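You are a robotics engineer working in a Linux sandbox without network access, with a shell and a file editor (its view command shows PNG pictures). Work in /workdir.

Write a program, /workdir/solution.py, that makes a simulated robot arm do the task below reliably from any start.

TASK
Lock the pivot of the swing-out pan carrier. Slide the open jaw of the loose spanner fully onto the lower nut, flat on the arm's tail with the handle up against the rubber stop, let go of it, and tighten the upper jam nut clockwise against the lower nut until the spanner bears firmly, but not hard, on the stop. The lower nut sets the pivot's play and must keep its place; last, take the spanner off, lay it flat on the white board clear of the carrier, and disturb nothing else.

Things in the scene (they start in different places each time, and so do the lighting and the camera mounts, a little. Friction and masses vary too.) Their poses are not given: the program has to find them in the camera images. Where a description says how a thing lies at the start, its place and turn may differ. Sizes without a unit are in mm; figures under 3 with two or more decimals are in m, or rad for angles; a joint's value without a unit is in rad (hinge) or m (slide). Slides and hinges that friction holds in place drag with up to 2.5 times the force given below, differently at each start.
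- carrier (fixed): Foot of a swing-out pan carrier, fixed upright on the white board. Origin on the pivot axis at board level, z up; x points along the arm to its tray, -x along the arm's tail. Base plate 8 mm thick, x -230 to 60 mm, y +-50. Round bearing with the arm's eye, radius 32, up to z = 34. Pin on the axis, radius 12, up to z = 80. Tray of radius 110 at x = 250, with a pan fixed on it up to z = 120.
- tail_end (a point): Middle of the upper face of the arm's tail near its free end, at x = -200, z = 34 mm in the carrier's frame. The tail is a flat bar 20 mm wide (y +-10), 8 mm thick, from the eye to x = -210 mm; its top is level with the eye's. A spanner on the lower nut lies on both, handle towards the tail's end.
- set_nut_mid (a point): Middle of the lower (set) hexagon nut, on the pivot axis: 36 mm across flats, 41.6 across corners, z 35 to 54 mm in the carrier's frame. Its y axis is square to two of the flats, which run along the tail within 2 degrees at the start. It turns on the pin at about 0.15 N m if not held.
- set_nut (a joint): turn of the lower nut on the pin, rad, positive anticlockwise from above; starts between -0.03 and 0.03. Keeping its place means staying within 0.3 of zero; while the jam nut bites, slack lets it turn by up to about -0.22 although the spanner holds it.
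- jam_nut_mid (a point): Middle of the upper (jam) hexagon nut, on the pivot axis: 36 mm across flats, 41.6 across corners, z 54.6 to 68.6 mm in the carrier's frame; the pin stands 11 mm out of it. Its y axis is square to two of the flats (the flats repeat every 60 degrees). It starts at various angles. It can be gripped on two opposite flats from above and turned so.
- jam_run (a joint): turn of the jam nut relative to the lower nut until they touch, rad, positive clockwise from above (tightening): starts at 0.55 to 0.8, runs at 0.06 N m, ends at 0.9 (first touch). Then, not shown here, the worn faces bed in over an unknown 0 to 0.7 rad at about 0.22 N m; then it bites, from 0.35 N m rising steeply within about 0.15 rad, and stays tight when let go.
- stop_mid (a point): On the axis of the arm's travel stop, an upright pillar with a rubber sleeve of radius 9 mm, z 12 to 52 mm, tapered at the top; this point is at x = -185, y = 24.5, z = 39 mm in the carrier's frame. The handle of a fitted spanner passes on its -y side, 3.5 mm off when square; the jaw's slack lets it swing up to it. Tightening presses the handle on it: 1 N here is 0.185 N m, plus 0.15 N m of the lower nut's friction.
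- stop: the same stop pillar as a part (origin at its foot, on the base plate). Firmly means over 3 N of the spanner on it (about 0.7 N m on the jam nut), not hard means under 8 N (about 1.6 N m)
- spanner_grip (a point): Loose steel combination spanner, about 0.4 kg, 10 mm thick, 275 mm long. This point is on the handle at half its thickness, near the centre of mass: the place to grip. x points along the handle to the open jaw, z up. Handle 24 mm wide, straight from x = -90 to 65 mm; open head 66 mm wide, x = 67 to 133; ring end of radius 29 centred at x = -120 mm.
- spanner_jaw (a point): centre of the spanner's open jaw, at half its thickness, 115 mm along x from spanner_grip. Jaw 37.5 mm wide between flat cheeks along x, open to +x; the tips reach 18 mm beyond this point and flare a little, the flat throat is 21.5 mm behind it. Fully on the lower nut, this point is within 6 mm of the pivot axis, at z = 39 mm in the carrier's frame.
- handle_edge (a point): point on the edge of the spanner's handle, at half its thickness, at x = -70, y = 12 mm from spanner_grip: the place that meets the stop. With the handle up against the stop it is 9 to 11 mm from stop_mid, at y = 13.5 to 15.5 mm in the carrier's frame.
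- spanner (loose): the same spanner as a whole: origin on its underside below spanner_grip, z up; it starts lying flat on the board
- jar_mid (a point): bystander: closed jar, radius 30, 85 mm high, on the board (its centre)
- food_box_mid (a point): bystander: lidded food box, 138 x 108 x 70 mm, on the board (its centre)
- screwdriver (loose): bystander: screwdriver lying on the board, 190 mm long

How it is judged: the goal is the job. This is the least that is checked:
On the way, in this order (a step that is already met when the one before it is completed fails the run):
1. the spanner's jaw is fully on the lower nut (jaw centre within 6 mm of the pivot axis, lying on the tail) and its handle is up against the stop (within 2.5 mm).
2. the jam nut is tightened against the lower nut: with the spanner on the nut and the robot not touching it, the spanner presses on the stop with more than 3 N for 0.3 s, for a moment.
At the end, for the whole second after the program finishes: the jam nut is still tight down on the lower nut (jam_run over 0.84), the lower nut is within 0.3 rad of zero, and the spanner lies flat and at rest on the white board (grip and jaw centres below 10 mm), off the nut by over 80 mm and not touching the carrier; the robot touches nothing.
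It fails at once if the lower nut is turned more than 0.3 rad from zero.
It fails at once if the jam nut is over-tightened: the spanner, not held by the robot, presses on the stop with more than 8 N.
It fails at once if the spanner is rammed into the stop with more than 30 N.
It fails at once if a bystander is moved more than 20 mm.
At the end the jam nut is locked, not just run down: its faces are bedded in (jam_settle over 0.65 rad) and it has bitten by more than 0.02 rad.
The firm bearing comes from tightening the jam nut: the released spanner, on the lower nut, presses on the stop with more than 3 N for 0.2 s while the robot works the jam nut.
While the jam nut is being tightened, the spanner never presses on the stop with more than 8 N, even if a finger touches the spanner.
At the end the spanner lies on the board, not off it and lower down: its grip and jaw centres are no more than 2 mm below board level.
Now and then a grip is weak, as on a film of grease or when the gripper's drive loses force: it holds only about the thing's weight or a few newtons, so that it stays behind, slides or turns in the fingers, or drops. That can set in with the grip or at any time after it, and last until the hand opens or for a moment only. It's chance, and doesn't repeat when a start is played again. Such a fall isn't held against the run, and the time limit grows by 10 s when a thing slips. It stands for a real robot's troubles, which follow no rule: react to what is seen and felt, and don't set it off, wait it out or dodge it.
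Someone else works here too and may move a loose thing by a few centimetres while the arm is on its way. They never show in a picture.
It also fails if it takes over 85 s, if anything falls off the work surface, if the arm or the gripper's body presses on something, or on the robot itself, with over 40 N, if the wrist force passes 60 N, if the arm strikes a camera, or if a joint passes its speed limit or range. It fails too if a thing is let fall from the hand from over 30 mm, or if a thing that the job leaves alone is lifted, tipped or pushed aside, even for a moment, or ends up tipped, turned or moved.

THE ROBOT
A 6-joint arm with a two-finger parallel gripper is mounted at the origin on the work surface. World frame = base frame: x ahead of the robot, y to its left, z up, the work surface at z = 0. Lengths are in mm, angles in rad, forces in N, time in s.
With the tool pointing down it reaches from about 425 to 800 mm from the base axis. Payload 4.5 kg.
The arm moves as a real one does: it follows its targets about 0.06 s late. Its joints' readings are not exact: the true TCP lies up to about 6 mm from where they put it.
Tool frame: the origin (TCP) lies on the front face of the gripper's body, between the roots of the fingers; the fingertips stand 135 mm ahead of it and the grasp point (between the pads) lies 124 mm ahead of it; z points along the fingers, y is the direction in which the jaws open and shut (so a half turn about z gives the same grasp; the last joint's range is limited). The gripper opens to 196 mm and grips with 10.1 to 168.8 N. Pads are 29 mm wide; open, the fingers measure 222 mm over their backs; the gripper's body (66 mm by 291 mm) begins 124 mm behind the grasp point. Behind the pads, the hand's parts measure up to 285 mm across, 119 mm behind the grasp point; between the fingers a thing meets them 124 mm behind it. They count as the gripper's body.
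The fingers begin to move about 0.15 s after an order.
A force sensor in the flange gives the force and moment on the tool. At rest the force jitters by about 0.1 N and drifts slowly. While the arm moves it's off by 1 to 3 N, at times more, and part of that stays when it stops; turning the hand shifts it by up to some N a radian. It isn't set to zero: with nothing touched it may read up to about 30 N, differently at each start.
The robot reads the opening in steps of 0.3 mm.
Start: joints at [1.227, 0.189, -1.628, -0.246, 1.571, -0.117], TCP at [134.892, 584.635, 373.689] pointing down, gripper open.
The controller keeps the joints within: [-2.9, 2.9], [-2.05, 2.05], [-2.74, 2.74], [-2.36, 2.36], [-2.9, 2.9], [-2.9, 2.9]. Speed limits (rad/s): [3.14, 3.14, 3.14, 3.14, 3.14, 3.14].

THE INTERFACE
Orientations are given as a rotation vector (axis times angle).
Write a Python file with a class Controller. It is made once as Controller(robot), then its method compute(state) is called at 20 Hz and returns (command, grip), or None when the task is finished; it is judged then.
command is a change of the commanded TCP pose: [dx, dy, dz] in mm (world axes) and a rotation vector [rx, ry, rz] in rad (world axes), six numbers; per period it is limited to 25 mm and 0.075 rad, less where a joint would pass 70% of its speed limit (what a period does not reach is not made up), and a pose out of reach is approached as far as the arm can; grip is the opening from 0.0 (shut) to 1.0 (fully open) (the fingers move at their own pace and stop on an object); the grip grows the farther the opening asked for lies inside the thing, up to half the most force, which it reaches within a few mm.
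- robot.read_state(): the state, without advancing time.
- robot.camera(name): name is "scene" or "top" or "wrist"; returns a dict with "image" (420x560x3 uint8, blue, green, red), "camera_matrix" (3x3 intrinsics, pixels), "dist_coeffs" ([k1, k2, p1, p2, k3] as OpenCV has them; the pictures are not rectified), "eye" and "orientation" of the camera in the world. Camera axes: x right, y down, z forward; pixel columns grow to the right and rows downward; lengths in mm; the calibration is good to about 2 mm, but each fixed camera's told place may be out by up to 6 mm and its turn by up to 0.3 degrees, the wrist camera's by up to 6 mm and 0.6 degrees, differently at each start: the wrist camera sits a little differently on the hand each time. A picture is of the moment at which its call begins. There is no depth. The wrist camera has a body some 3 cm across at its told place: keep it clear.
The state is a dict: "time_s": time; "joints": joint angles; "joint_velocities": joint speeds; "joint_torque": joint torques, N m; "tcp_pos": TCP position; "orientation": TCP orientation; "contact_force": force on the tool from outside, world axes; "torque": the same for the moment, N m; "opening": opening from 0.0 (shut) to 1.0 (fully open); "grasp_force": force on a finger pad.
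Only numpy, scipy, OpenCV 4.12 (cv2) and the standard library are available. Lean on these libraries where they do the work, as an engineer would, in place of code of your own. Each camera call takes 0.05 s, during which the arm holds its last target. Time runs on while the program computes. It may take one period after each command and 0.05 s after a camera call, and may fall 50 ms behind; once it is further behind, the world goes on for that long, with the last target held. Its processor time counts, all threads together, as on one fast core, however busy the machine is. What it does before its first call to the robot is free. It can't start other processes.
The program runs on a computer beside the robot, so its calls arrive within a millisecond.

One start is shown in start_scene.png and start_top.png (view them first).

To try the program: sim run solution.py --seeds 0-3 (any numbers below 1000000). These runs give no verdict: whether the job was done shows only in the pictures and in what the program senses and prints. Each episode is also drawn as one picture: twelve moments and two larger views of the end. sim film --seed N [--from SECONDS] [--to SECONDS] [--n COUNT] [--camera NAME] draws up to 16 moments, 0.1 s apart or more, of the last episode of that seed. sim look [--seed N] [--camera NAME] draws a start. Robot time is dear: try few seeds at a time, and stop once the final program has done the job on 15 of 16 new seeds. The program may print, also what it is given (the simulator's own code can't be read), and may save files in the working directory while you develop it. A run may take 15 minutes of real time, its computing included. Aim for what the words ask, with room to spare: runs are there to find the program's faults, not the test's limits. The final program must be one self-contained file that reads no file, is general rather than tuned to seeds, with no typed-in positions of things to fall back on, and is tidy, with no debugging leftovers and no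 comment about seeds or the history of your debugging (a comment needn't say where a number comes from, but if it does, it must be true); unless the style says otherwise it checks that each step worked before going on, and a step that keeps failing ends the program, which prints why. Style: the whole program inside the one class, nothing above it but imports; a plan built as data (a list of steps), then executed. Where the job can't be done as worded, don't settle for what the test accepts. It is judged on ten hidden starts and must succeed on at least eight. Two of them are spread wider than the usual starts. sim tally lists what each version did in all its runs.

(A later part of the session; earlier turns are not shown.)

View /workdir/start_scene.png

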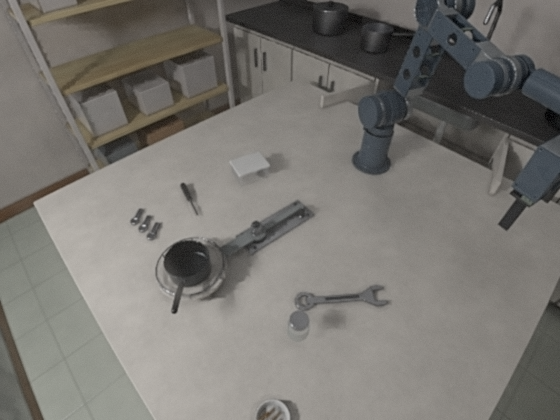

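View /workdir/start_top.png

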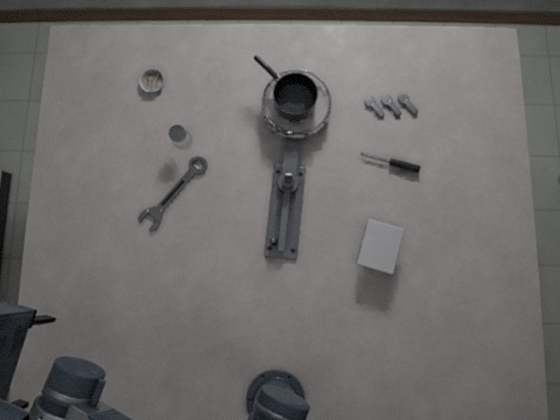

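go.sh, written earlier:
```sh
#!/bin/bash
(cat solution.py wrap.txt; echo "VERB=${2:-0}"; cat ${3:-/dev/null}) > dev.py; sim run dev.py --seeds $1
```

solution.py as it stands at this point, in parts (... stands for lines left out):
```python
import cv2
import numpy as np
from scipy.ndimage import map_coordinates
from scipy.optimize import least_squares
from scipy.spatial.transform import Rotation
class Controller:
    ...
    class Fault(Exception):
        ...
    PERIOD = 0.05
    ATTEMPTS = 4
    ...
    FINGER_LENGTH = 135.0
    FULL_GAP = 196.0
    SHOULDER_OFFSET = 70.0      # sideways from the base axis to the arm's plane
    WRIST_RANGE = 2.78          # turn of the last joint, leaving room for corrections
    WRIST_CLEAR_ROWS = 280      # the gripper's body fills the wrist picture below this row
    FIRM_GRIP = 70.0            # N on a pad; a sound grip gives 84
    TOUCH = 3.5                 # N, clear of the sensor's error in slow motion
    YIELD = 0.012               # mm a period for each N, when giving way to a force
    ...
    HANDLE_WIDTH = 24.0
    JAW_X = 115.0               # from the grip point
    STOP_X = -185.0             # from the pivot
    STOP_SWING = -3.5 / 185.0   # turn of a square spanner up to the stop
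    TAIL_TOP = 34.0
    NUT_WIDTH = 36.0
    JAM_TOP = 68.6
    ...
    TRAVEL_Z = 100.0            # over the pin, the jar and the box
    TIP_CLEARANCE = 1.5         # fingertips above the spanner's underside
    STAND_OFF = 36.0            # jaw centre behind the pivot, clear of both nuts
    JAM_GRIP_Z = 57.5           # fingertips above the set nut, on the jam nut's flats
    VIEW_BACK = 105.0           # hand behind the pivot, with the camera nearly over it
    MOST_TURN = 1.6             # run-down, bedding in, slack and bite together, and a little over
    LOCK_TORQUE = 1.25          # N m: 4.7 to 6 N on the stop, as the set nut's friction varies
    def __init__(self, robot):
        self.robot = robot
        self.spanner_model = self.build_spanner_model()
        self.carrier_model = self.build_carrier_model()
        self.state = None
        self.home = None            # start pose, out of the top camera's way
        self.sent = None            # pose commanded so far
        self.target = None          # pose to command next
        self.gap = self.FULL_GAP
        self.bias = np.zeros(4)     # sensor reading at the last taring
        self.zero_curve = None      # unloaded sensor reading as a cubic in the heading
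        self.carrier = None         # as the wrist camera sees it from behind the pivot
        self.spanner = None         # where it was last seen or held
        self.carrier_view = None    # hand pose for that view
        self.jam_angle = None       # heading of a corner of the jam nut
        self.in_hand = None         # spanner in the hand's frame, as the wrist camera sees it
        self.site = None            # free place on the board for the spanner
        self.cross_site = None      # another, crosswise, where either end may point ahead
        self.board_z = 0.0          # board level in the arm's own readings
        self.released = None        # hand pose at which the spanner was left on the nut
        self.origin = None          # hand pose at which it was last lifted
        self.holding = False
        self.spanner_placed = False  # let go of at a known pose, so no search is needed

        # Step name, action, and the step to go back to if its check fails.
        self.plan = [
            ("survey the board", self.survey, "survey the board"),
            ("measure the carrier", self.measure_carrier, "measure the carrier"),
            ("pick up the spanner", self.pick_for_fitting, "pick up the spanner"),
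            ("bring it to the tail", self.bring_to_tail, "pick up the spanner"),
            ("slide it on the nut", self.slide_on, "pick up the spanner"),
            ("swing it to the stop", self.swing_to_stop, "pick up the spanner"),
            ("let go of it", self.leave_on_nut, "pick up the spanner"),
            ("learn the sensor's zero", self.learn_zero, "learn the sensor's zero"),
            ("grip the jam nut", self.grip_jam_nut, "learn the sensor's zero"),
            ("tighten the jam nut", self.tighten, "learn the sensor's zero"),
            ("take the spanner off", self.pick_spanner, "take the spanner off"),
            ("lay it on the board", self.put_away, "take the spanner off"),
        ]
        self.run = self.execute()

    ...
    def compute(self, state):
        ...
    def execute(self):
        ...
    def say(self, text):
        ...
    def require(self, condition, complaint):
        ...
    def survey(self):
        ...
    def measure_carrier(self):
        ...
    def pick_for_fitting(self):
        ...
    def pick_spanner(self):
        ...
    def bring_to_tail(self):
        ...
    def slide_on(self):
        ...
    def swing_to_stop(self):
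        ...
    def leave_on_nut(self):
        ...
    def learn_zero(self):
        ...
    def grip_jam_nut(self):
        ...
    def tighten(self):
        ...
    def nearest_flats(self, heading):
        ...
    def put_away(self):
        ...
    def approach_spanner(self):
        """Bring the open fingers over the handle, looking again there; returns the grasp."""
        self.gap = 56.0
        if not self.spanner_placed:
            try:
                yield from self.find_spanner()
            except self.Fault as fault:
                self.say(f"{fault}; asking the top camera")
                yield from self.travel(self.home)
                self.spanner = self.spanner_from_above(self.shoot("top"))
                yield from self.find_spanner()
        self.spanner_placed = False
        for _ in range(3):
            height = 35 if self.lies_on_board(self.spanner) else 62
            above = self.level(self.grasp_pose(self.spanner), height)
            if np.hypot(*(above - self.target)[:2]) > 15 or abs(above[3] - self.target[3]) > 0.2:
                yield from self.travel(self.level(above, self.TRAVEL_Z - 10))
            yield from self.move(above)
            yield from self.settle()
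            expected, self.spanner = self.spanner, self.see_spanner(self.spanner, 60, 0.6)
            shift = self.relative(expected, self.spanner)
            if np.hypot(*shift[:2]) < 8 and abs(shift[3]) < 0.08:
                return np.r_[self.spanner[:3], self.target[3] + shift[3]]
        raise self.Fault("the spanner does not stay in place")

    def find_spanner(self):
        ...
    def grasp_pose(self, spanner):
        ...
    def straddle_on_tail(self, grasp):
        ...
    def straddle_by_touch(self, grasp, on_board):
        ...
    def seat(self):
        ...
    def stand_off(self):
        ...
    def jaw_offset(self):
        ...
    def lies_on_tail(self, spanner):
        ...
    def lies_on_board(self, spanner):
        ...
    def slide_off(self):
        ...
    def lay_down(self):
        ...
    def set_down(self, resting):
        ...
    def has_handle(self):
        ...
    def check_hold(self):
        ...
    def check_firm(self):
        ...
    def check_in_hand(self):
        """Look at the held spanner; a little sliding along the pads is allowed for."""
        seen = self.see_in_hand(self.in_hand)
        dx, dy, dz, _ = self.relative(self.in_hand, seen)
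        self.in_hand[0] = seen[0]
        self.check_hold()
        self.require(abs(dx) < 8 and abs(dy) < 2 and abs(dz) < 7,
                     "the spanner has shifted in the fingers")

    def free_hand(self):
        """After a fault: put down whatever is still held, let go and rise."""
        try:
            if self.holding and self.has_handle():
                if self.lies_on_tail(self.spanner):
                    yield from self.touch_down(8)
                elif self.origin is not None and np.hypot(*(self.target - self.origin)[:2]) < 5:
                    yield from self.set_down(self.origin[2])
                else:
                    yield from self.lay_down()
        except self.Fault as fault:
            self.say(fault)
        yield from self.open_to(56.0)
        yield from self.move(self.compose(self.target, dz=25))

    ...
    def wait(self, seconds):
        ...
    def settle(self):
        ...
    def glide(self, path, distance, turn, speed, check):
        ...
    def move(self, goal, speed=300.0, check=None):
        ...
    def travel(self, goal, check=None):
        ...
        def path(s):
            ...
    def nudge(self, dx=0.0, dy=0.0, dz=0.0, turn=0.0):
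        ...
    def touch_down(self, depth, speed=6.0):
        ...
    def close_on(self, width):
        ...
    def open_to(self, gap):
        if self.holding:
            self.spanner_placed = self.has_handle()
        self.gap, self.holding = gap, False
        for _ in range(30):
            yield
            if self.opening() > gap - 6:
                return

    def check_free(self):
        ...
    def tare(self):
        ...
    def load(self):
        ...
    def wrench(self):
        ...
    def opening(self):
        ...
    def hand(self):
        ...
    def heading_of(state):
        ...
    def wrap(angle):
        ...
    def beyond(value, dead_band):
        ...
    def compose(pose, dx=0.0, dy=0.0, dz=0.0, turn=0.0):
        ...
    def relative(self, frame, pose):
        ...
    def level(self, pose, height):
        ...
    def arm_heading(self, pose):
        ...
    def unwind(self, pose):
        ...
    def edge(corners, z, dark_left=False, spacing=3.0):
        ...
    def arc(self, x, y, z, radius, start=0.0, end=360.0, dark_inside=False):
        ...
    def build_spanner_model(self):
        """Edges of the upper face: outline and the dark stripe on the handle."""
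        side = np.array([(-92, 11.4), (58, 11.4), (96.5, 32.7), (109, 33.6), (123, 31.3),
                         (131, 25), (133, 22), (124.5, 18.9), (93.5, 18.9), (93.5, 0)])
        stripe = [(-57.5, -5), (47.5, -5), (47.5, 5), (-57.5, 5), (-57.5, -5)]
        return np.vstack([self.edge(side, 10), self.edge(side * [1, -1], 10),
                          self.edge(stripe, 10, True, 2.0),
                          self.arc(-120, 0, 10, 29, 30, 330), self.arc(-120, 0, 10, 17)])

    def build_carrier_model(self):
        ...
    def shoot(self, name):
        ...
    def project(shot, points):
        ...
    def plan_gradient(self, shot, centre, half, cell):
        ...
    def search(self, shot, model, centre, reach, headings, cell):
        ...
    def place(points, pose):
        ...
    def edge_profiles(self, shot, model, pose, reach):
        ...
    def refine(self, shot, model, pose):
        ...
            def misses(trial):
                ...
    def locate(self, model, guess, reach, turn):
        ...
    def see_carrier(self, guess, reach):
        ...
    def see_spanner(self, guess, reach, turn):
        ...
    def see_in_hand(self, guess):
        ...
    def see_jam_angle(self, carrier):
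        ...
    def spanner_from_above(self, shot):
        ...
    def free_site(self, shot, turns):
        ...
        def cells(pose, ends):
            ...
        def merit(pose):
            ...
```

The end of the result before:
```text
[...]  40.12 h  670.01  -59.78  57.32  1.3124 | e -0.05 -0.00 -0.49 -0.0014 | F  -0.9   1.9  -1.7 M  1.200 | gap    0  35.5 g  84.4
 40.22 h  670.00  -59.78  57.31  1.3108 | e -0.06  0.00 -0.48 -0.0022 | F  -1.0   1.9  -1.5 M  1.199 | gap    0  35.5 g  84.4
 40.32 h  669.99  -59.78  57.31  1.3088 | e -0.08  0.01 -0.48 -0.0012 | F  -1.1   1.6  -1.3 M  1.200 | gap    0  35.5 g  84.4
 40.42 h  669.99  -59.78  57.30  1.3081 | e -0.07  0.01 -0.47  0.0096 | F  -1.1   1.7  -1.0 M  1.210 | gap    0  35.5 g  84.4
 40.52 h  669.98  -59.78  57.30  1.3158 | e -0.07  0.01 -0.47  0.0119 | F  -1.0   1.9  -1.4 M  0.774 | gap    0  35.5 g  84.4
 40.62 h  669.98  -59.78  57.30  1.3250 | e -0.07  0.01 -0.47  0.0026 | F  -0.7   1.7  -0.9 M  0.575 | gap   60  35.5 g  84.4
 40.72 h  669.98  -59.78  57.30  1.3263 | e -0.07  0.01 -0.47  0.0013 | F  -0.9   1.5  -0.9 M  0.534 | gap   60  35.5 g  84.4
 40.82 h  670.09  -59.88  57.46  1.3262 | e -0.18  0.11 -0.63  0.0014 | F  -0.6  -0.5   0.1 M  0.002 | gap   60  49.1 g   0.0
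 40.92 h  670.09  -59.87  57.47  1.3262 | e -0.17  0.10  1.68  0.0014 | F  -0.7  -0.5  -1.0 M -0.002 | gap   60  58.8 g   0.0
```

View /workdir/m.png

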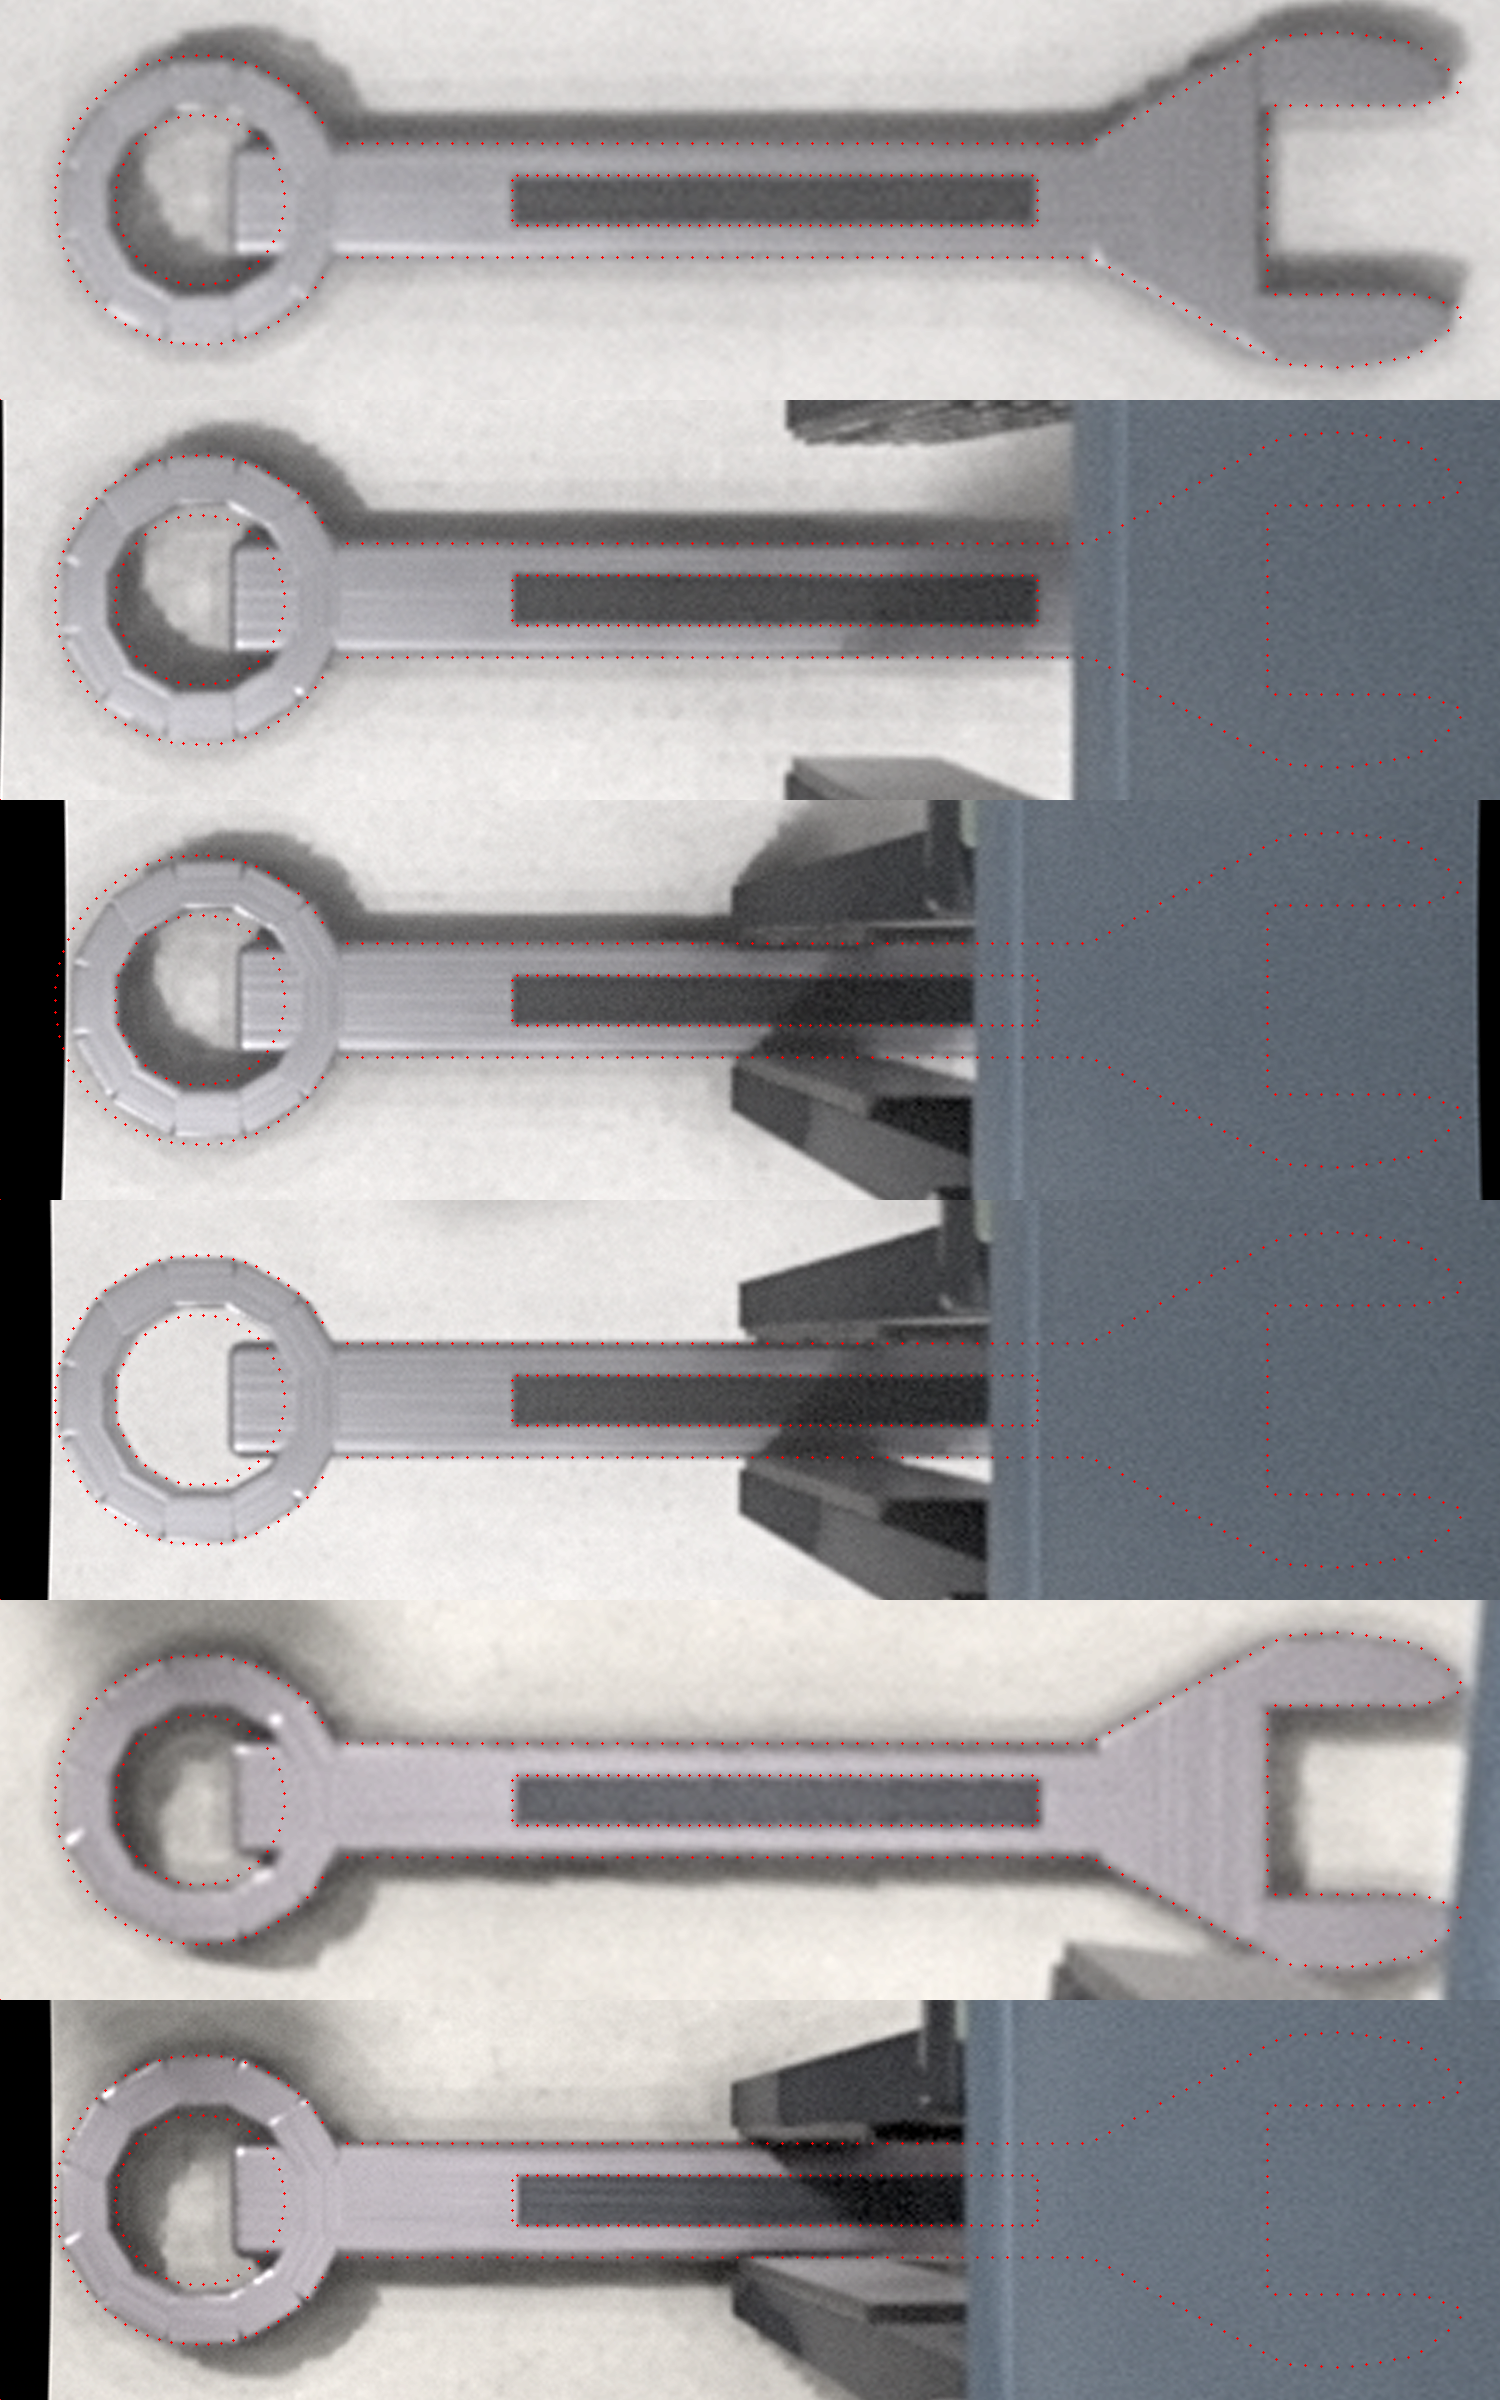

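```bash
cd /workdir; python3 - <<'E'
s=open('solution.py').read()
def rep(a,b):
    global s
    assert s.count(a)==1,a
    s=s.replace(a,b)
rep('''self.arc(-120, 0, 10, 29, 30, 330), self.arc(-120, 0, 10, 17)])''','''self.arc(-120, 0, 10, 28.6, 30, 330), self.arc(-120, 0, 10, 18.8, 50, 310),
                          self.edge([(-113.3, -10), (-113.3, 10)], 10)])''')
rep("abs(dz) < 7,","abs(dz) < 10,")
rep("self.say(fault)","self.say(f\"while putting it down: {fault}\")")
rep('''        self.spanner_placed = False  # let go of at a known pose, so no search is needed
''','''        self.spanner_lost = True    # its pose is too uncertain for a close look
''')
rep("if not self.spanner_placed:","if self.spanner_lost:")
rep('''        self.spanner_placed = False
        for _ in range(3):''','''        self.spanner_lost = True
        for _ in range(3):''')
rep('''abs(shift[3]) < 0.08:
''','''abs(shift[3]) < 0.08:
                self.spanner_lost = False
''')
rep("self.spanner_placed = self.has_handle()","self.spanner_lost = not self.has_handle()")
open('solution.py','w').write(s)
E
mk(){ (cat inj.txt; echo "CASES=[lambda s,d: $2]; DUR=$3; GAP=$4") > i_$1.txt; }
mk a "d.startswith('pick up') and abs(rel(s)[1])<8 and rel(s)[2]<92" 0.2 30
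mk b "d.startswith('pick up') and abs(rel(s)[1])<90" 0.2 30
./go.sh 17-18 1 i_a.txt; ./go.sh 19-20 1 i_b.txt
```

```text
seed 17: ran (67.73 s, 2.33 s of it while the program computed)
  peaks (forces smoothed over 0.04 s; joint_speed as a share of its limit): {'wrist_N': 19.1, 'joint_speed': 0.49}
  printed:
      0.1 s  survey the board: done
           ca [678.79   2.26   3.11  -0.07] 0.81 rel [115.735  -0.754 -97.739   0.013]
           ca [679.     2.43   2.64  -0.07] 0.84 rel [105.398  -0.09  -57.333  -0.   ]
           hex 21.8
      4.4 s  measure the carrier: done
           sp [ 486.44 -244.5     0.92   -0.76] 0.77 rel [  43.426    6.753 -159.574    0.003]
    d/run_1799220798494.pk
           sp [ 486.56 -244.29    3.52   -0.76] 0.77 rel [ -0.247   0.069 -32.163   0.002]
           sp [ 486.38 -244.29    3.99   -0.76] 0.75 rel [-0.085 -0.184  2.82  -0.003]
           sp [ 486.32 -244.2   100.69   -0.76] 0.87 rel [-0.003 -0.134  1.038 -0.006]
     13.5 s  pick up the spanner: done
           sp [528.23  12.97 100.62  -0.06] 0.89 rel [-0.151  0.031  1.184  0.001]
    INJECT 14.97 [528.9  12.7  92.4  -0.1]
     15.2 s  bring it to the tail: the spanner left the fingers
           sp [513.5  -61.32  -0.24  -0.21] 0.42 rel [  19.942  -74.757 -160.082   -0.139]
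           sp [507.2  -58.12  24.99  -0.19] 0.36 rel [  13.444  -71.982 -134.85    -0.124]
           sp [513.77 -53.83  12.54  -0.24] 0.62 rel [  19.722  -67.267 -147.301   -0.177]
           sp [514.29 -54.47   6.02  -0.26] 0.79 rel [  0.727  -0.331 -55.498  -0.016]
           sp [514.28 -54.61   6.83  -0.26] 0.84 rel [ 0.066 -0.189 -2.372 -0.001]
           sp [513.95 -54.58  96.97  -0.26] 0.78 rel [-0.063 -0.25  -2.608 -0.002]
           sp [ 468.27 -171.33    2.17    0.05] 0.87 rel [ -1.642   0.291 -32.591   0.003]
           sp [ 468.45 -171.37    2.1     0.05] 0.89 rel [ 0.205 -0.043  0.823 -0.003]
           sp [ 468.55 -171.29  100.08    0.05] 0.87 rel [ 0.504 -0.091  0.365 -0.006]
     33.2 s  pick up the spanner: done
           sp [529.3   12.39 101.43  -0.07] 0.85 rel [ 1.581 -0.133  1.535 -0.002]
           sp [528.55  12.36  36.27  -0.07] 0.88 rel [ 1.673 -0.122  1.013 -0.006]
     36.3 s  bring it to the tail: done
     39.9 s  slide it on the nut: done
     42.4 s  swing it to the stop: done
           sp [564.79  12.04  38.71  -0.09] 0.7 rel [  1.636  -0.989 -21.925  -0.   ]
     43.2 s  jaw 0.6 mm off the axis, handle 0.1 mm off the stop
     43.2 s  let go of it: done
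     46.0 s  learn the sensor's zero: done
           ca [677.26   4.1    4.27  -0.06] 0.58 rel [106.337   2.112 -91.552  -1.428]
           hex 21.7
     49.3 s  grip the jam nut: done
     54.1 s  turned 0.92 rad, held 1.19 N m
     54.5 s  tighten the jam nut: done
           sp [564.69  12.34  36.73  -0.09] 0.68 rel [ -0.058   0.242 -25.507   0.   ]
           sp [564.56  12.45  35.22  -0.09] 0.75 rel [-0.051  0.132 -0.205 -0.003]
           sp [526.98  16.3   37.44  -0.09] 0.76 rel [ 0.12  -0.127  0.774 -0.005]
           sp [526.84  16.55 101.11  -0.09] 0.88 rel [ 0.15  -0.001  0.927  0.001]
     61.7 s  take the spanner off: done
           sp [ 468.04 -171.66    0.08    0.05] 0.93 rel [  -1.615   -0.21  -100.251    0.001]
     66.3 s  lay it on the board: done
seed 18: stopped at 85.00 s: out of time (85.0 s, 1.88 s of it while the program computed)
  peaks (forces smoothed over 0.04 s; joint_speed as a share of its limit): {'wrist_N': 19.5, 'joint_speed': 0.5}; upsets: ['spanner was moved 35 mm at 5.7 s']
  printed:
      0.1 s  survey the board: done
           ca [705.42  83.84   2.76  -0.24] 0.76 rel [ 97.514   2.26  -97.934   0.003]
           ca [705.44  83.91   3.49  -0.24] 0.7 rel [105.087   0.165 -56.569  -0.   ]
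           hex 37.6
      4.3 s  measure the carrier: done
           sp [ 482.6  -262.02    2.18    2.4 ] 0.82 rel [  37.028   31.213 -158.309   -3.128]
    d/run_1799220798391.pk
           sp [ 482.07 -262.28    4.46    2.4 ] 0.86 rel [ -0.46   -0.546 -31.226  -3.141]
           sp [ 480.95 -263.61    4.13    2.4 ] 0.83 rel [ 0.095 -1.72   2.981  3.139]
           sp [ 480.53 -262.99   98.4     2.4 ] 0.83 rel [-0.43  -1.536 -1.211  3.138]
           sp [446.7  -59.88  -0.03   5.34] 0.88 rel [-12.518  -3.465 -34.642   0.003]
           sp [446.66 -59.8    0.81   5.34] 0.85 rel [  0.061   0.057 -33.536  -0.001]
           sp [445.49 -60.76   0.2   -0.95] 0.8 rel [ 0.129 -1.497 -1.143  0.001]
           sp [445.29 -60.99 100.04  -0.95] 0.82 rel [ 0.447 -1.606  0.375 -0.006]
     29.2 s  pick up the spanner: done
           sp [559.82 119.33 100.04  -0.24] 0.85 rel [ 1.758 -1.576  0.314 -0.001]
    INJECT 30.59 [559.1 121.2  92.1  -0.2]
     30.8 s  bring it to the tail: the spanner left the fingers
           sp [522.39  28.88  -3.06  -0.53] 0.89 rel [  15.071  -96.706 -163.211   -0.289]
           sp [523.67  31.18   7.8   -0.53] 0.84 rel [  0.052   2.64  -53.796  -0.003]
           sp [522.64  29.71   6.03  -0.53] 0.88 rel [-0.116 -1.891  3.397 -0.006]
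           sp [521.7   30.58  98.16  -0.53] 0.88 rel [-1.17  -1.524 -1.618 -0.005]
           sp [532.29 -82.12   1.76  -0.15] 0.74 rel [ -0.492   0.146 -33.365  -0.003]
           sp [532.01 -83.55   1.56  -0.16] 0.75 rel [-0.024 -1.612  0.383 -0.007]
           sp [532.28 -83.64 100.71  -0.15] 0.88 rel [ 0.435 -1.684  1.04  -0.002]
     49.9 s  pick up the spanner: done
           sp [559.8  119.18 100.2   -0.23] 0.88 rel [ 1.774 -1.583  0.423 -0.001]
           sp [558.69 119.26  36.84  -0.24] 0.81 rel [ 1.615 -1.628  1.685 -0.005]
     53.1 s  bring it to the tail: done
     56.9 s  slide it on the nut: done
     59.4 s  swing it to the stop: done
           sp [594.99 113.32  38.62  -0.25] 0.8 rel [  1.283  -2.229 -21.959   0.005]
     60.2 s  jaw 1.3 mm off the axis, handle -0.0 mm off the stop
     60.2 s  let go of it: done
     63.5 s  learn the sensor's zero: done
           ca [706.52  81.57   2.72  -0.26] 0.57 rel [105.031  -2.437 -93.102  -0.682]
           hex 37.7
     67.0 s  grip the jam nut: done
     72.8 s  turned 1.19 rad, held 1.20 N m
     73.3 s  tighten the jam nut: done
           sp [595.04 113.18  39.05  -0.26] 0.82 rel [  0.14   -0.004 -23.012  -0.004]
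           sp [594.73 112.99  37.97  -0.25] 0.84 rel [-0.059 -1.664  2.641  0.004]
           sp [558.43 122.9   37.64  -0.26] 0.79 rel [ 0.204 -1.615  1.131 -0.003]
           sp [558.68 122.8  100.55  -0.26] 0.86 rel [ 0.527 -1.628  0.317  0.   ]
     80.4 s  take the spanner off: done
seed 17 drawn, picture: /workdir/pics/film_24_17.png
seed 18 drawn, picture: /workdir/pics/film_24_18.png
2 run
seed 19: ran (60.86 s, 1.81 s of it while the program computed)
  peaks (forces smoothed over 0.04 s; joint_speed as a share of its limit): {'wrist_N': 23.88, 'joint_speed': 0.51}
  printed:
      0.1 s  survey the board: done
           ca [612.74 101.35   0.56  -0.26] 0.81 rel [ 101.3      0.429 -100.342    0.024]
           ca [612.53 101.29   0.42  -0.26] 0.78 rel [105.033  -0.312 -59.74    0.001]
           hex 17.6
      4.1 s  measure the carrier: done
           sp [ 457.88 -232.21   -5.69    0.25] 0.83 rel [  28.01     0.363 -165.689   -0.035]
    d/run_1799220944983.pk
           sp [ 458.53 -232.71    4.69    0.26] 0.93 rel [  0.481  -0.639 -30.761   0.009]
     12.6 s  pick up the spanner: the grip is weak
           sp [ 458.1  -230.68    4.88    0.26] 0.96 rel [ -0.009   2.144 -30.165  -0.003]
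           sp [ 457.07 -228.72    3.4     0.26] 0.91 rel [-0.553  2.068  2.089 -0.004]
           sp [ 456.7  -228.47  100.53    0.26] 0.88 rel [-0.689  2.206  0.798 -0.004]
     19.3 s  pick up the spanner: done
    INJECT 20.38 [490.1  51.7  99.5  -0.1]
     20.6 s  bring it to the tail: the spanner left the fingers
           sp [468.27 140.8   32.44  -0.3 ] 0.74 rel [  19.769   20.457 -127.37    -0.08 ]
           sp [467.77 140.92  33.2   -0.3 ] 0.74 rel [ -0.532   0.055 -28.559   0.   ]
           sp [467.63 140.83  31.9   -0.31] 0.78 rel [-0.057  2.467 -3.196 -0.005]
           sp [467.41 140.74  98.62  -0.3 ] 0.82 rel [-0.166  2.337 -1.201 -0.001]
     27.2 s  pick up the spanner: done
           sp [466.08 139.12  98.91  -0.25] 0.82 rel [-0.396  2.266 -0.638 -0.002]
           sp [466.75 139.08  33.25  -0.26] 0.75 rel [-0.137  2.389 -1.853 -0.006]
     29.8 s  bring it to the tail: done
     33.3 s  slide it on the nut: done
     35.6 s  swing it to the stop: done
           sp [502.55 132.38  34.15  -0.28] 0.78 rel [  0.052   1.943 -26.196  -0.005]
     36.4 s  jaw 0.7 mm off the axis, handle -0.4 mm off the stop
     36.4 s  let go of it: done
     39.3 s  learn the sensor's zero: done
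           ca [610.39  98.06  -1.18  -0.25] 0.67 rel [101.254   0.6   -96.825  -1.355]
           hex 15.4
     42.6 s  grip the jam nut: done
     47.3 s  turned 0.85 rad, held 1.19 N m
     47.8 s  tighten the jam nut: done
           sp [502.57 132.38  34.09  -0.28] 0.8 rel [ -0.013   0.146 -28.032  -0.   ]
           sp [502.31 132.15  33.23  -0.27] 0.74 rel [-0.044  2.514 -2.084 -0.003]
           sp [466.3  142.87  32.76  -0.27] 0.76 rel [ 0.296  2.487 -3.7   -0.003]
           sp [465.97 143.38  99.28  -0.27] 0.82 rel [ 0.172  2.512 -0.791 -0.   ]
     54.9 s  take the spanner off: done
           sp [458.57 -43.78   5.89  -0.1 ] 0.88 rel [  0.71    2.21  -94.289  -0.002]
     59.5 s  lay it on the board: done
seed 20: stopped at 85.00 s: out of time (85.0 s, 3.54 s of it while the program computed)
  peaks (forces smoothed over 0.04 s; joint_speed as a share of its limit): {'wrist_N': 16.64, 'joint_speed': 0.47}; upsets: ['spanner was moved 26 mm at 2.7 s']
  printed:
      0.1 s  survey the board: done
           ca [604.8  -66.82   3.33   0.03] 0.67 rel [102.036   9.462 -97.568  -0.011]
           ca [606.11 -66.75   2.2    0.03] 0.78 rel [106.435   0.126 -57.973   0.001]
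           hex 35.3
      4.8 s  measure the carrier: done
           sp [557.01 185.52   0.5   -2.62] 0.83 rel [  16.296   31.319 -160.181   -3.111]
    d/run_1799220944622.pk
           sp [558.21 185.44   0.66  -2.62] 0.88 rel [  1.049  -0.537 -34.667  -3.142]
     12.9 s  pick up the spanner: the grip is weak
           sp [558.56 184.84   0.9   -2.62] 0.87 rel [ -0.192  -0.691 -34.063  -3.14 ]
           sp [559.04 184.06   1.56   3.67] 0.87 rel [-0.009 -0.876  0.437 -3.141]
           sp [558.74 184.06  99.62  -2.62] 0.83 rel [-0.129 -0.78  -0.05  -3.141]
           sp [480.24 236.5    0.25  -0.35] 0.77 rel [ -6.525  -1.673 -34.309   0.003]
           sp [481.76 235.27   2.11  -0.35] 0.81 rel [ 1.841 -0.705  0.924 -0.002]
           sp [480.64 235.63  98.31  -0.35] 0.78 rel [ 0.816 -0.639 -1.385 -0.002]
     34.2 s  pick up the spanner: done
    INJECT 35.19 [480.1   5.   99.4  -0.1]
     35.4 s  bring it to the tail: the spanner left the fingers
           sp [465.43 -72.41   3.63  -3.13] 0.3 rel [  32.469  -19.392 -156.059   -3.13 ]
           sp [ 418.25 -162.99   35.17    2.91] 0.36 rel [ -15.102 -109.767 -124.524    2.91 ]
           sp [493.52 -70.57  16.32   0.04] 0.32 rel [  60.574  -17.679 -143.37     0.038]
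     36.8 s  the spanner is not in sight (match 0.36); asking the top camera
           sp [ 432.8  -184.28    1.5    -0.21] 0.9 rel [  29.22     8.062 -158.071   -0.011]
           sp [ 433.22 -185.62    5.15   -0.21] 0.87 rel [  0.705  -1.268 -29.554   0.002]
           sp [ 433.2  -186.44    3.26   -0.21] 0.82 rel [ 0.196 -0.799  1.963 -0.001]
           sp [ 431.8  -185.83   98.21   -0.21] 0.81 rel [-1.082 -0.581 -1.503 -0.001]
     51.5 s  pick up the spanner: done
           sp [456.93 -70.73  98.04   0.03] 0.73 rel [ 0.6   -0.486 -1.57   0.003]
           sp [455.2  -71.19  33.99   0.03] 0.74 rel [ 0.528 -0.63  -1.353  0.001]
     54.4 s  bring it to the tail: done
     58.2 s  slide it on the nut: done
     60.5 s  swing it to the stop: done
           sp [491.04 -67.72  31.82   0.01] 0.64 rel [ -0.76   -0.778 -28.736   0.002]
     61.3 s  jaw 0.5 mm off the axis, handle -0.2 mm off the stop
     61.3 s  let go of it: done
     63.9 s  learn the sensor's zero: done
           ca [607.46 -69.76   3.37   0.03] 0.65 rel [101.636  -0.838 -92.577  -1.662]
           hex 34.1
     67.3 s  grip the jam nut: done
     72.9 s  turned 1.16 rad, held 1.21 N m
     73.4 s  tighten the jam nut: done
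           sp [491.39 -67.78  33.4    0.01] 0.66 rel [  0.386  -0.091 -28.958  -0.002]
           sp [491.81 -68.    35.68   0.01] 0.75 rel [ 0.457 -0.646  0.135  0.   ]
           sp [454.07 -68.68  35.63   0.01] 0.77 rel [ 0.732 -0.625 -1.081  0.001]
           sp [454.21 -68.62  98.93   0.01] 0.75 rel [ 1.001 -0.608 -1.341  0.004]
     80.6 s  take the spanner off: done
seed 19 drawn, picture: /workdir/pics/film_26_19.png
seed 20 drawn, picture: /workdir/pics/film_26_20.png
2 run
```

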